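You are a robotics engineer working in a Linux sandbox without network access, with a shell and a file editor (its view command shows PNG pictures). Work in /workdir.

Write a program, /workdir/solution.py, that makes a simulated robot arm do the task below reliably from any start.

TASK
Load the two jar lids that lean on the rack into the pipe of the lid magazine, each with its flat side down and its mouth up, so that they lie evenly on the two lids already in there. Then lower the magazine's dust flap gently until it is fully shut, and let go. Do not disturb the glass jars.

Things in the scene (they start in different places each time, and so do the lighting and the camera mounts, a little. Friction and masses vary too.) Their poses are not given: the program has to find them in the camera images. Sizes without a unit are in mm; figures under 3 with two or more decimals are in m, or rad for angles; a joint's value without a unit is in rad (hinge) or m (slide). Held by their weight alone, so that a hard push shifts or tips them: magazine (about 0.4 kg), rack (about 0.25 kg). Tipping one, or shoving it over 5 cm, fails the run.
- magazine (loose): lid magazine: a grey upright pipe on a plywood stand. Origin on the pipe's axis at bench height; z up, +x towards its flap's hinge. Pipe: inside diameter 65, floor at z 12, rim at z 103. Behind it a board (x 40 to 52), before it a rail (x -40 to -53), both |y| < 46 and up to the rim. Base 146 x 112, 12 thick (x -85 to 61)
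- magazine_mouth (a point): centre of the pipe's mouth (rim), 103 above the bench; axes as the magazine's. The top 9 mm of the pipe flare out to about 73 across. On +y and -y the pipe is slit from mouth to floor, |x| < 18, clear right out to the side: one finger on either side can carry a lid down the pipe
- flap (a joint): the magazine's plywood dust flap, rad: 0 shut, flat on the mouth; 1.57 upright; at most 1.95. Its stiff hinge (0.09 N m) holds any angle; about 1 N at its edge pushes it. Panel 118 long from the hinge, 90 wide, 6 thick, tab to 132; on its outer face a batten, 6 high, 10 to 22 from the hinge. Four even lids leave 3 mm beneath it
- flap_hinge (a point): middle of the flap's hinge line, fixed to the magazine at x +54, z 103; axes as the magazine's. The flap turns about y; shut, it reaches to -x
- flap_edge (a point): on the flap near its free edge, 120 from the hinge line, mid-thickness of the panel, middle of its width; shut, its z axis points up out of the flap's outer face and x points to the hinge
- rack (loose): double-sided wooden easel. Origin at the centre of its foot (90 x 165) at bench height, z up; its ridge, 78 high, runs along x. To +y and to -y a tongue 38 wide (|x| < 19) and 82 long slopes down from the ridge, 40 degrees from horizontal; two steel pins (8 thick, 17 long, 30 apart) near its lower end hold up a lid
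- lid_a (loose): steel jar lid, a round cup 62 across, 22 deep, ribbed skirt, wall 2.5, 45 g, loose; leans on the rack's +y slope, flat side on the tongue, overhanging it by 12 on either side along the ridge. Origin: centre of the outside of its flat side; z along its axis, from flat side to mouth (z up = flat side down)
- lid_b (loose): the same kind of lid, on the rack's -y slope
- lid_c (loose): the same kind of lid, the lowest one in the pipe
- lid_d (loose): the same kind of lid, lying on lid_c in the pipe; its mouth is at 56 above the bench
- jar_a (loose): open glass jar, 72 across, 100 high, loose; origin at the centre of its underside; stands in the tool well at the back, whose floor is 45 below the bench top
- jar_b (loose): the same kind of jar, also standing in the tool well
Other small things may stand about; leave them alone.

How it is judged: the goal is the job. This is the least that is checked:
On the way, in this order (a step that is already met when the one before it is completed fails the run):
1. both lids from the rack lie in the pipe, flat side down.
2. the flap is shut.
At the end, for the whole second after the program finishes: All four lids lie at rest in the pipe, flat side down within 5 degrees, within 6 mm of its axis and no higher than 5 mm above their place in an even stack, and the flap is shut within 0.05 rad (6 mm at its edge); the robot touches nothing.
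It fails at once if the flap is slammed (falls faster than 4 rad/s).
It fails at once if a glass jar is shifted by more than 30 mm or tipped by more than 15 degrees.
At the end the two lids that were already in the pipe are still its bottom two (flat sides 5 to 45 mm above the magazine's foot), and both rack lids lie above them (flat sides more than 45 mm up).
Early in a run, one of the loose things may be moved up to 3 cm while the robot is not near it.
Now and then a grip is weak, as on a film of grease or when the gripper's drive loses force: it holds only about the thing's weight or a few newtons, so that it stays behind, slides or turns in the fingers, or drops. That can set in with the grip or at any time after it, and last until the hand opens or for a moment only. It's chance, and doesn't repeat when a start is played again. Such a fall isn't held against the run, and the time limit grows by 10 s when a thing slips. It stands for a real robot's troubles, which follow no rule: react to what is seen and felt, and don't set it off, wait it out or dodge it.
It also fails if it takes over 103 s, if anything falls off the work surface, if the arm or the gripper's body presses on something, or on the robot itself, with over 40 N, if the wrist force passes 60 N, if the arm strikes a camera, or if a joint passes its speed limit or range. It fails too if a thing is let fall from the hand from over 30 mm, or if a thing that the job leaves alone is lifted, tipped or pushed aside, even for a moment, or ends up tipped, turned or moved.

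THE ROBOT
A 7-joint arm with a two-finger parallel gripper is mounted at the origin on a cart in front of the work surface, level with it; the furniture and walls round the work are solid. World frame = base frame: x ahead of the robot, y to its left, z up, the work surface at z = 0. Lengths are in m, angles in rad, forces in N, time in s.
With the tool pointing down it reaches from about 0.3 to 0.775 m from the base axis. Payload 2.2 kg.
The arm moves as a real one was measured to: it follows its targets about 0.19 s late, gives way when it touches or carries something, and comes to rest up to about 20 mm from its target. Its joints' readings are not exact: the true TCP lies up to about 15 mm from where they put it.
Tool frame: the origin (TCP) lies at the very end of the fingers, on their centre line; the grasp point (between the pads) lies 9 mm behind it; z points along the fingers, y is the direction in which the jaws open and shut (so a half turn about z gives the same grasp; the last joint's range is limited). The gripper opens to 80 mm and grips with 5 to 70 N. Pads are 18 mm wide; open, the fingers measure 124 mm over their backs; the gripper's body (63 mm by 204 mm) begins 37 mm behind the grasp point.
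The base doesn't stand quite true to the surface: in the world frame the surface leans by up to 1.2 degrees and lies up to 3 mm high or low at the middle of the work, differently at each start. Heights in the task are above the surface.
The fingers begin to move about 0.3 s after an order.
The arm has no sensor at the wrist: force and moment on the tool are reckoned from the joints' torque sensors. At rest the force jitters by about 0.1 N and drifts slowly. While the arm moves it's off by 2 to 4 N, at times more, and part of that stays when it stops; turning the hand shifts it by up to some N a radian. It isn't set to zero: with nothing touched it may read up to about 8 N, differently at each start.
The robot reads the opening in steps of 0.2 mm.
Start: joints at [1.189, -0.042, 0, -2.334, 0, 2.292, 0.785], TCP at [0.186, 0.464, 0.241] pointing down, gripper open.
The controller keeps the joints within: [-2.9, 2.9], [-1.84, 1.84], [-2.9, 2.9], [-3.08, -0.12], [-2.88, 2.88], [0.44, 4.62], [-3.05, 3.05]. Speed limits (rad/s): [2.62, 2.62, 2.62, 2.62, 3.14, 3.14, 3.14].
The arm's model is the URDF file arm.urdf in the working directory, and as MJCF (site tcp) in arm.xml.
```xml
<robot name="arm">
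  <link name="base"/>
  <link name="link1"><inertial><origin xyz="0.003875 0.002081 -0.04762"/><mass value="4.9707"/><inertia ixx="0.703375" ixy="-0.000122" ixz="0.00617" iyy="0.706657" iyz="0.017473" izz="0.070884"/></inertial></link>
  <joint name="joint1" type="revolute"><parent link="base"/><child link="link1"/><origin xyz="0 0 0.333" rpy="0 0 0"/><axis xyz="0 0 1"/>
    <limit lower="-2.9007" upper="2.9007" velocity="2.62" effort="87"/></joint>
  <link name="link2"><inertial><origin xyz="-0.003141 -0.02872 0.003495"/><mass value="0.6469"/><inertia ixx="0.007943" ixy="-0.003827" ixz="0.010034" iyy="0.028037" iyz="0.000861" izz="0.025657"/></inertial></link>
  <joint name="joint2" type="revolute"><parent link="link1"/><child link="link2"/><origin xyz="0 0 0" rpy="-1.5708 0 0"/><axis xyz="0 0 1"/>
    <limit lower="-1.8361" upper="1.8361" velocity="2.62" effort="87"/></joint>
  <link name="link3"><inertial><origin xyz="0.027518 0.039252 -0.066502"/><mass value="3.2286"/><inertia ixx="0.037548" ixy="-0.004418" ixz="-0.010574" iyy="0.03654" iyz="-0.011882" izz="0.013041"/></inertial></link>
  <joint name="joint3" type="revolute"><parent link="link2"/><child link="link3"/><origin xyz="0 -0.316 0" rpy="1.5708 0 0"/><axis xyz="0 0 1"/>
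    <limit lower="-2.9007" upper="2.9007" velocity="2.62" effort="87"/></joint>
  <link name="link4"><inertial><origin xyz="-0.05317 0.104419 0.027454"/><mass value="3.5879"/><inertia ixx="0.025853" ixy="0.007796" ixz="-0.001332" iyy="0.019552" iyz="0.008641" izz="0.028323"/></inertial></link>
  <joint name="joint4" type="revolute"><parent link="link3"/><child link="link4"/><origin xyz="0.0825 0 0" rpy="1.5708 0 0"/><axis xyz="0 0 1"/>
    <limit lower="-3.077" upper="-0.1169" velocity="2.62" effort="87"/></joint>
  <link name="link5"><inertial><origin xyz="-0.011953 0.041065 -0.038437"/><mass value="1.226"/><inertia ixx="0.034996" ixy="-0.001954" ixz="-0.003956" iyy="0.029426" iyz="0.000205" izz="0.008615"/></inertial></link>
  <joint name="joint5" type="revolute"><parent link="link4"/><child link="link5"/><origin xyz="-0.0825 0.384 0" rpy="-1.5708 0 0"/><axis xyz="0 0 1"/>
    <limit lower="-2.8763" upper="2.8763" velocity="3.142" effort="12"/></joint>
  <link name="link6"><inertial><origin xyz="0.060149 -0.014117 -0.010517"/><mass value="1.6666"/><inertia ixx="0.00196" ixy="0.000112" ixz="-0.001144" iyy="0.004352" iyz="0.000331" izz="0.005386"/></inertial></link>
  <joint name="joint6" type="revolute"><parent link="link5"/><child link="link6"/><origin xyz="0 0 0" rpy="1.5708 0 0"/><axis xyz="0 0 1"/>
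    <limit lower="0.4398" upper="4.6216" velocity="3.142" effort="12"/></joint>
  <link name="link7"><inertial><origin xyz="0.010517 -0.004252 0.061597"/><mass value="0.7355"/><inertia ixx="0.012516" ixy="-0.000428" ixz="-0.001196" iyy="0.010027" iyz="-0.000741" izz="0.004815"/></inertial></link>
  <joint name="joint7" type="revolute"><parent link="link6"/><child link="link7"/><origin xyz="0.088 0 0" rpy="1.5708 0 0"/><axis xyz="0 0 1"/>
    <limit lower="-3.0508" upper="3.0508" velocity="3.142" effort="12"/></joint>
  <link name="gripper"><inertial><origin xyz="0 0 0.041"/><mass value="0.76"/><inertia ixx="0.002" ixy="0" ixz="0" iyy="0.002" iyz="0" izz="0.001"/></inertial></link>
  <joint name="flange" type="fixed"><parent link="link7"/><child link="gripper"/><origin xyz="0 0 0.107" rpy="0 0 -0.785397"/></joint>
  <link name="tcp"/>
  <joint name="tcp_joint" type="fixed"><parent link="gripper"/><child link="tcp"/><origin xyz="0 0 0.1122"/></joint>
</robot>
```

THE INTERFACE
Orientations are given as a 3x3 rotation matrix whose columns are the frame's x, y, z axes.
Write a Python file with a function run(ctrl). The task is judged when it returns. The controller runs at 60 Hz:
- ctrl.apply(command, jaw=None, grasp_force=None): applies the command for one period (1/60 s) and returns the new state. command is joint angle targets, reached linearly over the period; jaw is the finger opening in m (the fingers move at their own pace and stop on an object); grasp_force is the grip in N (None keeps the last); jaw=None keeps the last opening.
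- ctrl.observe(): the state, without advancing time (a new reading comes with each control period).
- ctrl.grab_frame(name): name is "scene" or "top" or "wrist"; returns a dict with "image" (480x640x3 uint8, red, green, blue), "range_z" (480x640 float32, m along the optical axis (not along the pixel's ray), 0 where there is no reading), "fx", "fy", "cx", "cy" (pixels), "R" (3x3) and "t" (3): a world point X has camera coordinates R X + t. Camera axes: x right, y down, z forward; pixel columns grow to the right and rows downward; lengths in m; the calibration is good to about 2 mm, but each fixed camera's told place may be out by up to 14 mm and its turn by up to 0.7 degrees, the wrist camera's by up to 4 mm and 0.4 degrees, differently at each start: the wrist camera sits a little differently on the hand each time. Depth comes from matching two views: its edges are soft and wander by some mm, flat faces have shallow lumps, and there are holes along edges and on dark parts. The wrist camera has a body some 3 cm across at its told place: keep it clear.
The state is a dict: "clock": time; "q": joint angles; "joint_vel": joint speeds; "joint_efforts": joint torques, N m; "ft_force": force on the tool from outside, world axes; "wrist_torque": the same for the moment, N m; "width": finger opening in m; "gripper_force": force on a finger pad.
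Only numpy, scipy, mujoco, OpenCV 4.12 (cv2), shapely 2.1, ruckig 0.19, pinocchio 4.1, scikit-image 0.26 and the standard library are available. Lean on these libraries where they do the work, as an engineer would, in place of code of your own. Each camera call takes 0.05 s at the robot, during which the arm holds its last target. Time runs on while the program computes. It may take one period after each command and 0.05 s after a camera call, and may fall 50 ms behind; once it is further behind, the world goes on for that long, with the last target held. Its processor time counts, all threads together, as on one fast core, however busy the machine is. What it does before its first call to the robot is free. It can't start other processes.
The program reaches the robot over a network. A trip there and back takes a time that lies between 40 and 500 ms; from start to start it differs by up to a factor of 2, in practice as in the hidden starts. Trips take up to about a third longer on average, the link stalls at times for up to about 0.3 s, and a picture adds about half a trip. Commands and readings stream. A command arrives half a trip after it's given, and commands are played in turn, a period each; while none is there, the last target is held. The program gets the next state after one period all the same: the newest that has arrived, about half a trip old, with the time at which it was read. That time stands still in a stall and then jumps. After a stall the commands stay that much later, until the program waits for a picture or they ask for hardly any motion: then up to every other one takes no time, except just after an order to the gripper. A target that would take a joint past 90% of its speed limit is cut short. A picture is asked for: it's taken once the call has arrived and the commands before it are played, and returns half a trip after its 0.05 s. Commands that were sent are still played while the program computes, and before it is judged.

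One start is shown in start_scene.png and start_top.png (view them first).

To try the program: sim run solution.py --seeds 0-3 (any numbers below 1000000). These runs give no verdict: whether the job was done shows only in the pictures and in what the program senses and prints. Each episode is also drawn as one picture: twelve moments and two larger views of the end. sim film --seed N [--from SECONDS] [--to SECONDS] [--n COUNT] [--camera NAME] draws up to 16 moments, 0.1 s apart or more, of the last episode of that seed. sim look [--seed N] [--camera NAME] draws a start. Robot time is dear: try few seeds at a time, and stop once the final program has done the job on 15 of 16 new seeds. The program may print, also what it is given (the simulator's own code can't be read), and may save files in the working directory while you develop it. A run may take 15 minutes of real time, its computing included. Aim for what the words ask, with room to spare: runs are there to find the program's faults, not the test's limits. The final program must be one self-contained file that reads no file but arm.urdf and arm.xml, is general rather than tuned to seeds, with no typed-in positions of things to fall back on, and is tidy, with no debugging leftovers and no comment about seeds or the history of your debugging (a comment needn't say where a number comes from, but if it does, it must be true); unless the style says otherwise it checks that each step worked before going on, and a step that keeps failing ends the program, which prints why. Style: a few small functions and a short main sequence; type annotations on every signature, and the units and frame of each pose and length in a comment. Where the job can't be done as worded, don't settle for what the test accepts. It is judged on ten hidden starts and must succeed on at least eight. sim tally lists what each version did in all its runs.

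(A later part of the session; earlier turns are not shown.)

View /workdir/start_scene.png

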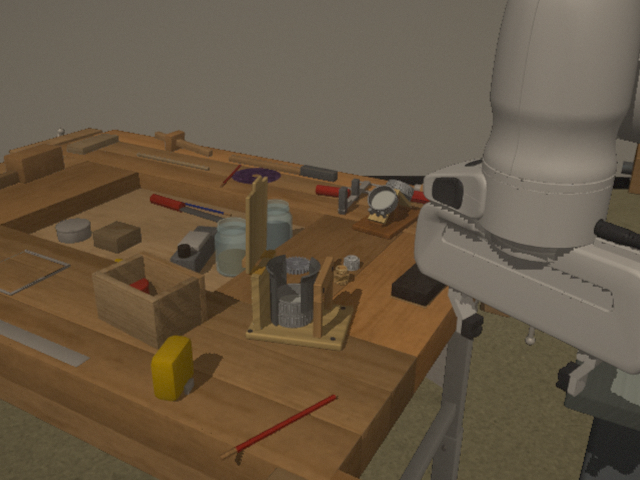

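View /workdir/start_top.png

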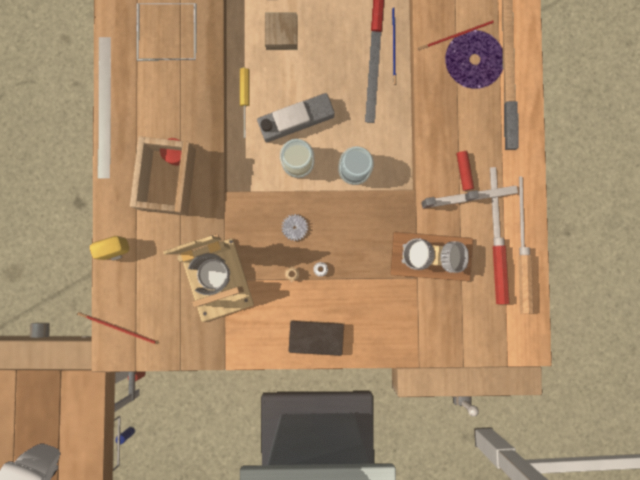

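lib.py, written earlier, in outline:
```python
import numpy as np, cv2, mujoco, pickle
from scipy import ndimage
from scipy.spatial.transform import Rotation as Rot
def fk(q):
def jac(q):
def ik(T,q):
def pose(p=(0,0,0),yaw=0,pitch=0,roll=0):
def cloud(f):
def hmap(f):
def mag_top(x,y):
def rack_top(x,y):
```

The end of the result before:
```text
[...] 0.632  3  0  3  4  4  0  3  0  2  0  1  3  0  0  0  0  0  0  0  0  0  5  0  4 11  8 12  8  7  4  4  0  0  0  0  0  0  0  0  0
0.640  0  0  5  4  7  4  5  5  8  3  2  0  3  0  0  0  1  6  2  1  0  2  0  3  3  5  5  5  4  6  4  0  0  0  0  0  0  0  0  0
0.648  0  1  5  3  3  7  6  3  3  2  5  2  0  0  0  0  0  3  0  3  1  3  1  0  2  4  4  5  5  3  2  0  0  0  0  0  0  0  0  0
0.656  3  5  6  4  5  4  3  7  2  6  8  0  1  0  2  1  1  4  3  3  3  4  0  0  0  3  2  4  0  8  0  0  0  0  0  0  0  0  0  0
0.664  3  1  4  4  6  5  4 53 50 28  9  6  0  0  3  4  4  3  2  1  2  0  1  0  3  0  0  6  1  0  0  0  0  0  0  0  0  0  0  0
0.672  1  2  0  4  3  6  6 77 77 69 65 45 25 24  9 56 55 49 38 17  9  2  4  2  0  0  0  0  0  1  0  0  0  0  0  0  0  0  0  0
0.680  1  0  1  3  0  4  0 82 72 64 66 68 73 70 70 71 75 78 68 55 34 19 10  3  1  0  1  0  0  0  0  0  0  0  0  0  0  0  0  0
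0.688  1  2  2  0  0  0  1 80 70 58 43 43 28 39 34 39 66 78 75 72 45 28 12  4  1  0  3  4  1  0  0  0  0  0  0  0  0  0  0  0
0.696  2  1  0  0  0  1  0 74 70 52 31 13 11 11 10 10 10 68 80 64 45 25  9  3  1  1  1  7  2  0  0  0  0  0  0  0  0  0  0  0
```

```bash
cd /workdir; (sed '/^if __name__/,$d' lib.py; cat <<'E'
def run(ctrl):
    log=[];frames={}
    s=ctrl.observe();st={'q':np.array([1.189,-0.042,0,-2.334,0,2.292,0.785])}
    def ap(q,**k):
        s=ctrl.apply(q,**k);log.append((q.copy(),s));st['q']=q.copy();return s
    def move(T,dur=None,seed=None):
        q0=st['q'];q1=ik(T,q0 if seed is None else seed)
        assert abs(q1[6])<3.0,q1
        dur=dur or max(0.8,abs(q1-q0).max()*1.875/2.0)
        for u in np.linspace(0,1,int(dur*60)): ap(q0+(q1-q0)*u**3*(10-15*u+6*u*u))
        for i in range(60): s=ap(q1)
        print(s['clock'],'qerr',s['q']-q1,'p',(fk(s['q'])-T)[:3,3]*1000,'F',s['ft_force'])
    def snap(n):
        frames[n]=ctrl.grab_frame('wrist');frames[n]['s']=ctrl.observe()
    f=ctrl.grab_frame('top');H,c=hmap(f);frames['top']=f
    m=match(H,mag_top,np.radians(np.arange(-60,60,6)));r=match(H,rack_top,np.radians(np.arange(-90,90,6)))
    Tm=pose((m[1],m[2],0),m[3]);Tr=pose((r[1],r[2],0),r[3]);frames['Tm']=Tm;frames['Tr']=Tr
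    down=pose(roll=np.pi)
    T=fk(st['q']);T[2,3]=.32;move(T)
    move(Tr@pose((-.03,0,.32),0)@down)
    move(Tr@pose((0,0,.17),np.pi/2)@down);snap('rack')
    for sg in(1,-1):
        L=Tr@pose((0,.04*sg,.055),0,0,-sg*np.radians(40))
        move(L@pose((0,0,.1),np.pi/2)@down);snap(f'lid{sg}far')
        move(L@pose((0,0,.05),np.pi/2)@down);snap(f'lid{sg}')
        move(L@pose((0,0,.1),np.pi/2)@down)
    move(Tr@pose((0,0,.3),np.pi/2)@down)
    move(Tm@pose((-.05,0,.3),np.pi)@down)
    move(Tm@pose((-.03,0,.2),np.pi)@down);snap('mag20')
    move(Tm@pose((-.02,0,.16),np.pi)@down);snap('mag16')
    move(Tm@pose((-.01,0,.135),np.pi)@down);snap('mag13')
    frames['scene']=ctrl.grab_frame('scene')
    for d in (.002,.004,.006,.004,.002,0): move(Tm@pose((-.01-d,d,.135+d),np.pi)@down,0.3)
    for i in range(90): ap(st['q'],jaw=0.0)
    snap('shut')
    pickle.dump((log,frames),open(f'data/p1_{int(abs(f["t"][0])*1e7)}.pkl','wb'))
E
) > probe1.py; sim run probe1.py --seeds 1-2; ls data pics
```

```text
seed 1: ran (41.3 s, 0.23 s of it while the program computed)
  peaks (forces smoothed over 0.04 s; joint_speed as a share of its limit): {'wrist_N': 7.41, 'joint_speed': 0.83}
  printed:
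    2.1 qerr [-0.0001  0.0086  0.0001 -0.0078 -0.      0.029   0.0004] p [ 1.3247  3.2939 -5.3141] F [ 0.1485 -1.8564  1.6813]
    4.575 qerr [-0.0029  0.0161 -0.0007 -0.009   0.      0.0354 -0.0061] p [ 3.2731 -3.554  -9.5891] F [-4.4616 -0.9643 -2.2018]
    7.0083 qerr [-0.0031  0.018  -0.0004  0.0159  0.     -0.0182  0.0133] p [-0.5186 -1.9175 -5.1328] F [ 0.0907  1.36   -0.8558]
    9.5667 qerr [-0.0026  0.0362  0.0049  0.0273  0.0195 -0.0123 -0.0225] p [ 4.1452 -1.4069 -8.4486] F [0.4131 3.4663 0.3307]
    11.6 qerr [ 0.0019  0.0038  0.0012 -0.004   0.0203 -0.0121 -0.0234] p [-4.5524 -0.2419 -3.3214] F [ 2.7034  3.5858 -0.1983]
    13.6167 qerr [-0.009   0.0352  0.0012  0.0208 -0.0238  0.0278  0.0286] p [ 6.3481  1.432  -9.9704] F [0.9562 3.2239 0.5731]
    16.3 qerr [ 0.0035 -0.0096 -0.0012 -0.0289 -0.0134  0.034   0.0109] p [-2.4707 -1.0625 -6.3642] F [ 0.6314 -1.1046 -3.9493]
    18.325 qerr [ 0.0011  0.0303  0.0004  0.0355 -0.0155 -0.0201  0.0164] p [ 0.304  -1.8508 -6.901 ] F [ 2.469  -0.3055 -2.6012]
    20.3583 qerr [ 0.0008 -0.0028  0.0004 -0.0208  0.0043  0.0316 -0.0088] p [ 0.7833  0.2098 -6.474 ] F [ 1.367  -1.6872 -3.6044]
    22.1583 qerr [ 0.0016  0.0148 -0.001   0.0109  0.0137 -0.0172 -0.0046] p [ 0.3566  2.333  -4.6717] F [ 2.1501  1.2778 -0.1573]
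    23.9833 qerr [-0.0025  0.0334 -0.002   0.0264  0.0049 -0.0076  0.0099] p [ 6.3567  1.5449 -7.1758] F [ 1.0042  6.9306 -0.8424]
    25.7917 qerr [ 0.0038  0.0216 -0.002   0.0083  0.0049 -0.0094  0.0143] p [-2.0324  0.599  -9.6216] F [ 1.7034  6.2325 -0.326 ]
    27.825 qerr [ 0.0045  0.0079 -0.002  -0.0021  0.0049 -0.0099  0.0147] p [-4.8592 -0.5251 -6.2462] F [ 0.8039  4.6824 -1.2726]
    29.85 qerr [ 0.0046 -0.     -0.002  -0.0084  0.0049 -0.0085  0.0147] p [-5.9659 -1.0582 -4.0269] F [ 1.5348  6.7865 -1.3743]
    31.6083 qerr [-0.0001  0.0051 -0.002  -0.0055  0.0049 -0.0052  0.01  ] p [-3.72   -3.0208 -5.5912] F [ 1.5709  6.7221 -1.185 ]
    32.9167 qerr [-0.0042  0.0102 -0.0008 -0.0025  0.0049 -0.0018  0.0053] p [-1.9373 -3.9617 -7.097 ] F [ 1.0672  6.2678 -1.1786]
    34.2083 qerr [-0.0042  0.0153 -0.0008  0.0005  0.0049  0.0016  0.0005] p [-0.9349 -3.3955 -8.5898] F [ 0.0737  5.8386 -1.3474]
    35.5 qerr [ 0.0006  0.0102 -0.0008 -0.0012  0.0049 -0.0018  0.0053] p [-2.7229 -1.1939 -6.5914] F [-0.0471  5.6447 -1.2299]
    36.8167 qerr [ 0.0038  0.0051 -0.0008 -0.0029  0.0049 -0.0052  0.01  ] p [-4.0745  0.2119 -4.5895] F [-0.3616  5.9037 -1.2215]
    38.1 qerr [ 0.0037  0.0007 -0.0008 -0.0047  0.0049 -0.0085  0.0146] p [-4.6713 -0.1417 -3.0113] F [ 0.321   6.1469 -1.5539]
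seed 2: ran (41.95 s, 0.21 s of it while the program computed)
  peaks (forces smoothed over 0.04 s; joint_speed as a share of its limit): {'wrist_N': 6.44, 'joint_speed': 0.76}
  printed:
    2.1 qerr [-0.0001  0.0085  0.0001 -0.0074 -0.      0.0286  0.0004] p [ 1.3407  3.3479 -5.1563] F [ 0.8523 -0.1219 -2.171 ]
    3.9 qerr [-0.0013  0.0176 -0.0004 -0.0095 -0.0001  0.0358 -0.0201] p [  4.3455   0.7603 -10.6983] F [-0.2229 -2.9086 -0.889 ]
    6.3917 qerr [ 0.0036  0.0164 -0.0017  0.0152 -0.0001 -0.016   0.0167] p [ 0.204   1.1844 -4.4817] F [-0.6018 -0.2859 -0.7601]
    8.4417 qerr [-0.0026  0.002  -0.0033 -0.0158  0.0103  0.0351 -0.0067] p [ 0.7044  0.4116 -8.7263] F [ 0.4033  0.0893 -2.0122]
    10.4833 qerr [-0.0007  0.0226 -0.0033  0.0276  0.0154 -0.0152 -0.0229] p [ 1.1292  0.3508 -4.8483] F [-0.1255  0.0586 -1.9418]
    12.525 qerr [-0.0016  0.0049 -0.0022 -0.0129 -0.0096  0.0339  0.0028] p [ 3.4039 -0.8931 -8.0862] F [ 2.0491 -0.8808 -1.6179]
    15.1417 qerr [-0.0046  0.0329 -0.0066  0.028  -0.0218 -0.0227  0.0144] p [ 3.7147 -2.0508 -7.2442] F [ 0.7669  0.2703 -2.5623]
    17.1917 qerr [-0.0034  0.0026 -0.0027 -0.0038 -0.0214 -0.0156  0.0176] p [-4.8705 -0.9356 -2.8407] F [ 0.5452 -1.0675 -3.3077]
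    19.2333 qerr [ 0.0052  0.035  -0.0027  0.0212  0.0207  0.0219 -0.033 ] p [  7.0121  -2.4325 -10.1487] F [-0.3036  0.6657 -2.421 ]
    21.4417 qerr [-0.0025  0.0077  0.0013 -0.0102  0.0176  0.0311 -0.0264] p [ 2.2198  2.6512 -6.2129] F [-0.0605  0.0305 -3.157 ]
    24.3417 qerr [ 0.0048  0.0359 -0.0058  0.0218  0.0096  0.0136  0.0118] p [ 9.0637 -2.2554 -8.4428] F [-1.5899  0.9852 -0.8789]
    26.1417 qerr [ 0.008   0.0189 -0.0058  0.0059  0.0096 -0.0103  0.0129] p [-1.4953  2.7509 -8.9838] F [-1.9305  1.3548 -1.8652]
    28.1833 qerr [ 0.0096  0.0044 -0.0058 -0.0055  0.0096 -0.0078  0.0136] p [-3.8154  4.2538 -5.3735] F [-1.0743  0.8291 -1.4626]
    30.3083 qerr [ 0.0098  0.0008 -0.0058 -0.0075  0.0096 -0.0094  0.0136] p [-4.5242  4.5307 -4.2296] F [-2.4901  0.389  -1.3193]
    32.2583 qerr [ 0.006   0.009  -0.0057 -0.0009  0.0096 -0.0078  0.0099] p [-3.5062  1.8886 -6.2234] F [-2.5277  0.6695 -1.4177]
    33.5583 qerr [ 0.0023  0.0172 -0.0045  0.0057  0.0096 -0.0062  0.0061] p [-2.2415 -0.0077 -8.2289] F [-2.289   0.6973 -1.2054]
    34.8583 qerr [-0.0015  0.0254 -0.0018  0.0122  0.0096 -0.0045  0.0023] p [ -0.7024  -1.1017 -10.2246] F [-1.5992  0.277  -2.106 ]
    36.1583 qerr [ 0.0023  0.0172 -0.0018  0.0057  0.0096 -0.0062  0.0061] p [-1.7202  1.5416 -8.2314] F [-1.6997  0.2997 -2.1106]
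    37.4583 qerr [ 0.006   0.009  -0.0018 -0.0009  0.0096 -0.0078  0.0099] p [-2.7328  4.1815 -6.231 ] F [-1.6227  0.1771 -2.0258]
    38.75 qerr [ 0.0064  0.0008 -0.0018 -0.0075  0.0096 -0.0094  0.0136] p [-4.3769  4.9586 -4.2308] F [-1.2659  0.292  -2.365 ]
seed 1 drawn, picture: /workdir/pics/film_8_1.png
seed 2 drawn, picture: /workdir/pics/film_8_2.png
2 run
data:
p1_122959.pkl
p1_173931.pkl
s1.pkl
s2.pkl
s3.pkl
s4.pkl
s5.pkl
s6.pkl

pics:
film_8_1.png
film_8_2.png
look_1.png
look_2.png
look_3.png
look_4.png
look_5.png
look_6.png
look_7.png
```

```bash
cd /workdir; cat > a1.py <<'E'
from lib import *
log,F=pickle.load(open('data/p1_122959.pkl','rb'))
def dv(f):
    z=f['range_z'];im=cv2.applyColorMap(np.clip((z-.06)/0.22*255,0,255).astype(np.uint8),cv2.COLORMAP_TURBO);im[z==0]=0;return im
for o,ns in(('m.png',['rack','lid1','lid-1']),('w.png',['mag20','mag13','shut'])):
    cv2.imwrite(o,np.vstack([np.hstack([F[n]['image'][...,::-1] for n in ns]),np.hstack([dv(F[n]) for n in ns])]))
import importlib.util;print(importlib.util.find_spec('matplotlib'))
E
python3 a1.py
```

View /workdir/m.png

View /workdir/w.png

View /workdir/pics/film_8_1.png

```text
None
```

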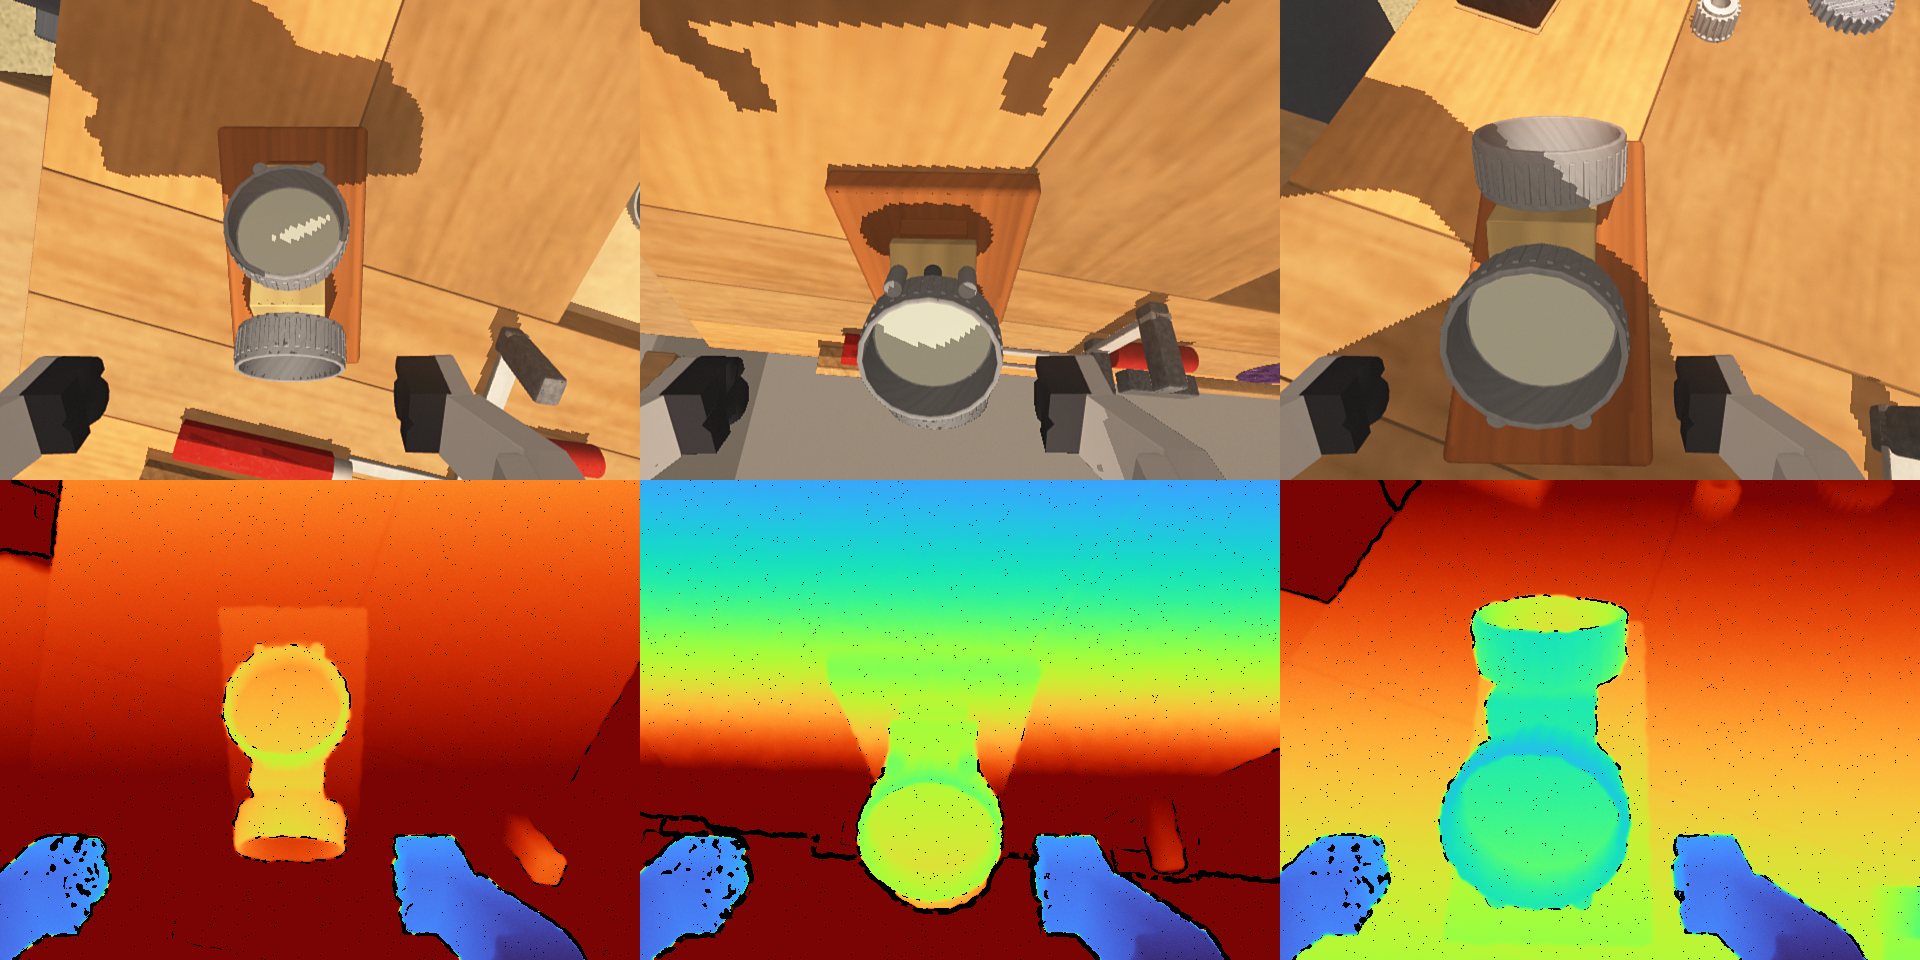

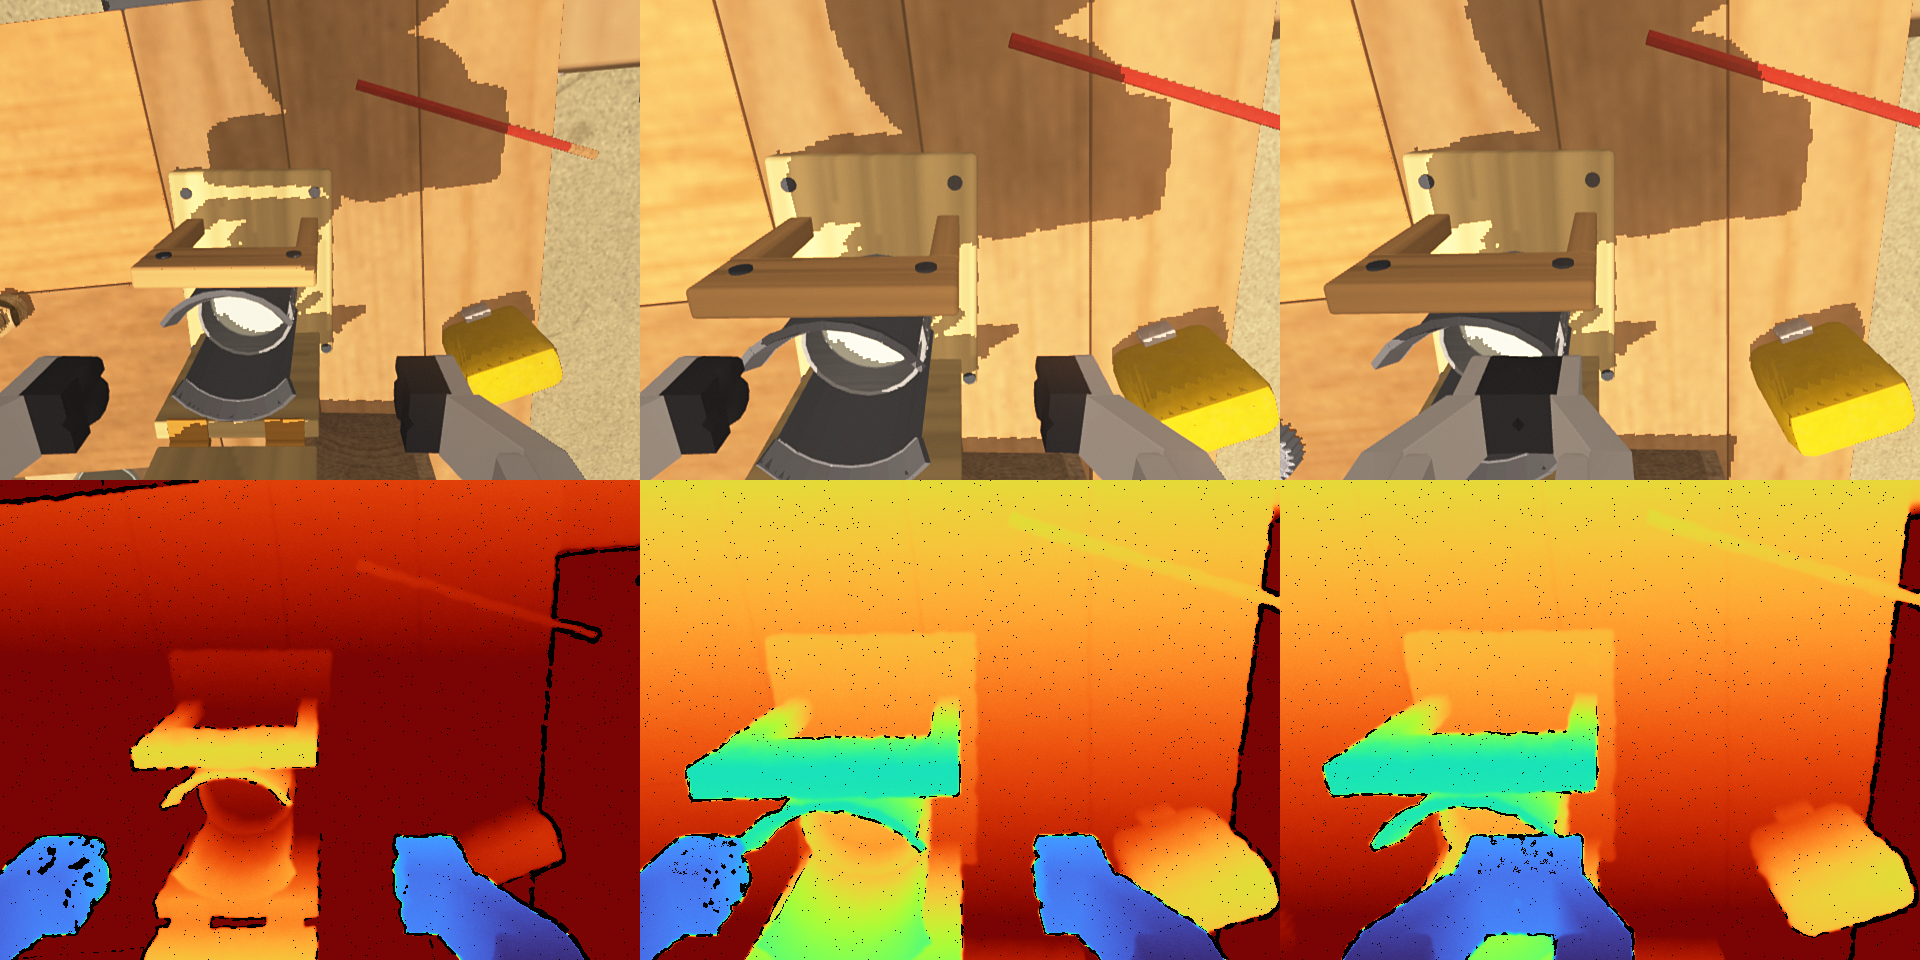

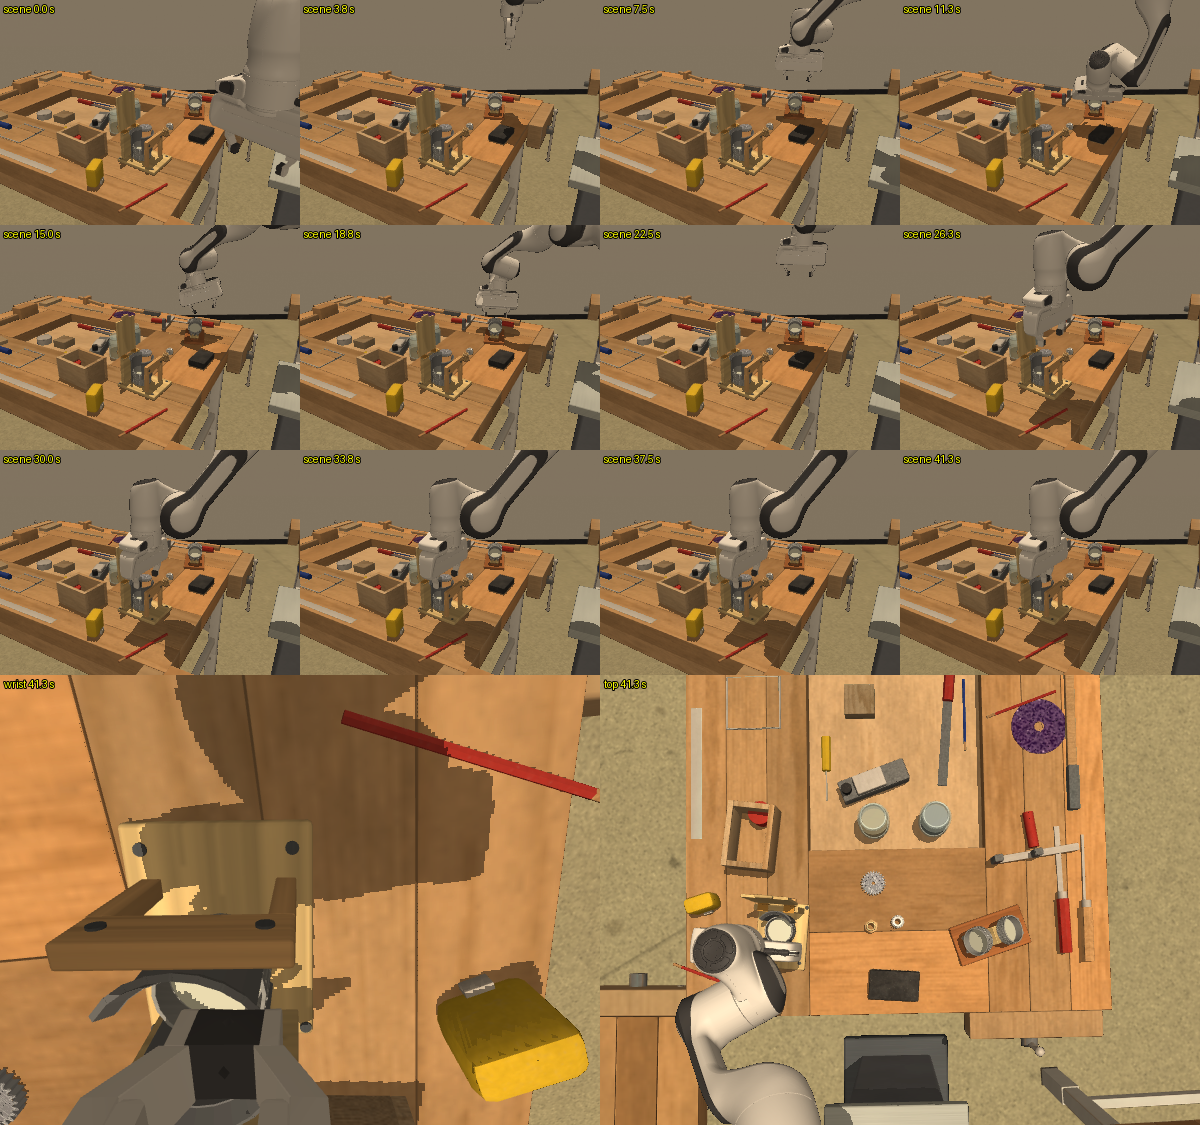

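```bash
cd /workdir; cat > a2.py <<'E'
from lib import *
from scipy.signal import savgol_filter as sg
from scipy.optimize import least_squares
def plot(rows,fn,W=1900,Hh=180):
    ims=[]
    for ys in rows:
        im=np.full((Hh,W,3),255,np.uint8);lo=min(y.min() for y in ys);hi=max(y.max() for y in ys)+1e-9
        cv2.line(im,(0,int(Hh-5-(0-lo)/(hi-lo)*(Hh-10))),(W,int(Hh-5-(0-lo)/(hi-lo)*(Hh-10))),(200,200,200))
        for y,c in zip(ys,[(255,0,0),(0,0,255),(0,150,0),(0,0,0)]):
            cv2.polylines(im,[np.c_[np.linspace(0,W,len(y)),Hh-5-(y-lo)/(hi-lo)*(Hh-10)].astype(np.int32)],False,c)
        cv2.putText(im,'%.4f..%.4f'%(lo,hi),(5,15),0,.5,(0,0,0));im[-1]=0;ims.append(im)
    cv2.imwrite(fn,np.vstack(ims))
if __name__=='__main__':
  for fn in('122959','173931'):
    log,F=pickle.load(open(f'data/p1_{fn}.pkl','rb'))
    C=np.array([l[0] for l in log]);Q=np.array([l[1]['q'] for l in log]);V=np.array([l[1]['joint_vel'] for l in log]);t=np.array([l[1]['clock'] for l in log])
    print(np.unique(np.round(np.diff(t),3),return_counts=True))
    A=sg(V,7,2,deriv=1,delta=1/60,axis=0)
    Js=np.array([jac(q) for q in Q]);MA=[]
    for q,v,a in zip(Q,V,A):
        D.qpos[:]=q;D.qvel[:]=0;mujoco.mj_forward(M,D);r=np.zeros(7);mujoco.mj_mulM(M,D,r,a);MA.append(r)
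    MA=np.array(MA)
    Kt=np.einsum('nij,nik->njk',Js[:,:3],Js[:,:3]);Kr=np.einsum('nij,nik->njk',Js[:,3:],Js[:,3:])
    mv=lambda K,x:np.einsum('njk,nk->nj',K,x)
    ok=(abs(V)>0.02)&(ndimage.minimum_filter1d((abs(np.diff(t,prepend=0)-1/60)<.01)*1,15)>0)[:,None]
    best=None
    for lag in range(2,12):
        E=np.roll(C,lag,0)-Q;rows=[];y=[]
        for j in range(7):
            k=ok[:,j];X=np.zeros((k.sum(),4+28));X[:,0]=mv(Kt,E)[k,j];X[:,1]=mv(Kr,E)[k,j];X[:,2]=-mv(Kt,V)[k,j];X[:,3]=-mv(Kr,V)[k,j]
            X[:,4+j]=E[k,j];X[:,11+j]=-V[k,j];X[:,18+j]=-np.sign(V[k,j]);X[:,25+j]=-1
            rows.append(X);y.append(MA[k,j])
        X=np.vstack(rows);y=np.concatenate(y)
        p0=np.array([40,30,50,25,35,25,10.]);y2=y-X[:,4:11]@p0;X2=np.delete(X,range(4,11),1)
        p=np.linalg.lstsq(X2,y2,rcond=None)[0];r=np.std(X2@p-y2);print(lag,r,p[:4])
        if best is None or r<best[0]:best=(r,lag,p,E)
    r,lag,p,E=best;print(lag,p[:4],p[4:].reshape(3,7))
    tau=p[0]*mv(Kt,E)+p[1]*mv(Kr,E)+p0*E-p[2]*mv(Kt,V)-p[3]*mv(Kr,V)-p[4:11]*V-MA
    plot([[np.clip(tau[:,j],-3,3),np.clip(V[:,j]*10,-1,1)] for j in range(7)],'m.png')
E
python3 a2.py
```

View /workdir/m.png

```text
(array([0.   , 0.008, 0.017, 0.025, 0.033, 0.067, 0.075, 0.092, 0.233, 0.242, 0.475]), array([  23,  487, 1230,  454,   30,    1,    1,    1,    1,    6,    1]))
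2 1.7159474154533503 [65.4636 -7.7249  7.3309 -2.1189]
3 1.5974596302214654 [81.0559 -7.6819  9.5121 -1.9759]
4 1.482135245270038 [98.8581 -7.6351 11.8194 -1.8299]
5 1.371480149756801 [119.2453  -7.5817  14.2325  -1.6808]
6 1.2675389797386931 [142.6307  -7.5179  16.7153  -1.5285]
7 1.173203210419683 [169.4387  -7.4402  19.2082  -1.3733]
8 1.0926617333063382 [200.0497  -7.3525  21.6189  -1.2174]
9 1.0318843876777772 [234.7013  -7.2913  23.8129  -1.0682]
10 0.9986979564328284 [273.3312  -7.3951  25.6063  -0.9468]
11 1.0015788199390596 [315.3218  -8.0524  26.7647  -0.8995]
10 [273.3312  -7.3951  25.6063  -0.9468] [[ 6.3113  7.4126  2.5365  7.0797  3.8613  1.4846  1.245 ]
 [ 0.5608  0.7405  2.0407  0.6764  0.8733  0.8405  0.0889]
 [-0.2259 -1.68    0.5996 -0.247   0.0247 -0.3936  0.0041]]
(array([0.   , 0.008, 0.017, 0.025, 0.033, 0.067, 0.1  , 0.108, 0.125, 0.133, 0.158, 0.175, 0.217, 0.258, 0.267, 0.275, 0.342, 0.658]), array([  72,  368, 1432,  328,   34,    1,    1,    1,    1,    1,    1,    1,    1,    2,    3,    1,    1,    1]))
2 1.215054897446165 [59.5958 -8.5927 13.2962 -2.2768]
3 1.0997780549908243 [74.1841 -7.9182 15.1944 -2.0112]
4 0.9873111336759989 [90.9949 -7.0984 17.261  -1.7207]
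5 0.8783965972791725 [110.4756  -6.0756  19.4919  -1.3989]
6 0.7738924667381051 [133.1399  -4.7676  21.8675  -1.038 ]
7 0.674931645984024 [159.5515  -3.0582  24.3444  -0.6283]
8 0.5833258590500298 [190.2983  -0.7931  26.8469  -0.1607]
9 0.5024892240118446 [225.9503   2.1976  29.26     0.3663]
10 0.4393273887169484 [267.0466   5.9622  31.436    0.9237]
11 0.4065431469531852 [314.2583   9.9875  33.2362   1.3989]
11 [314.2583   9.9875  33.2362   1.3989] [[ 4.9716  6.5155 19.7406  5.3837  3.6231  1.5438  1.1797]
 [ 0.6433  0.7886  0.0237  0.7695  0.8299  1.1576  0.3694]
 [ 0.3107 -1.699   0.0935  0.3083  0.0836 -0.2672  0.0667]]
```

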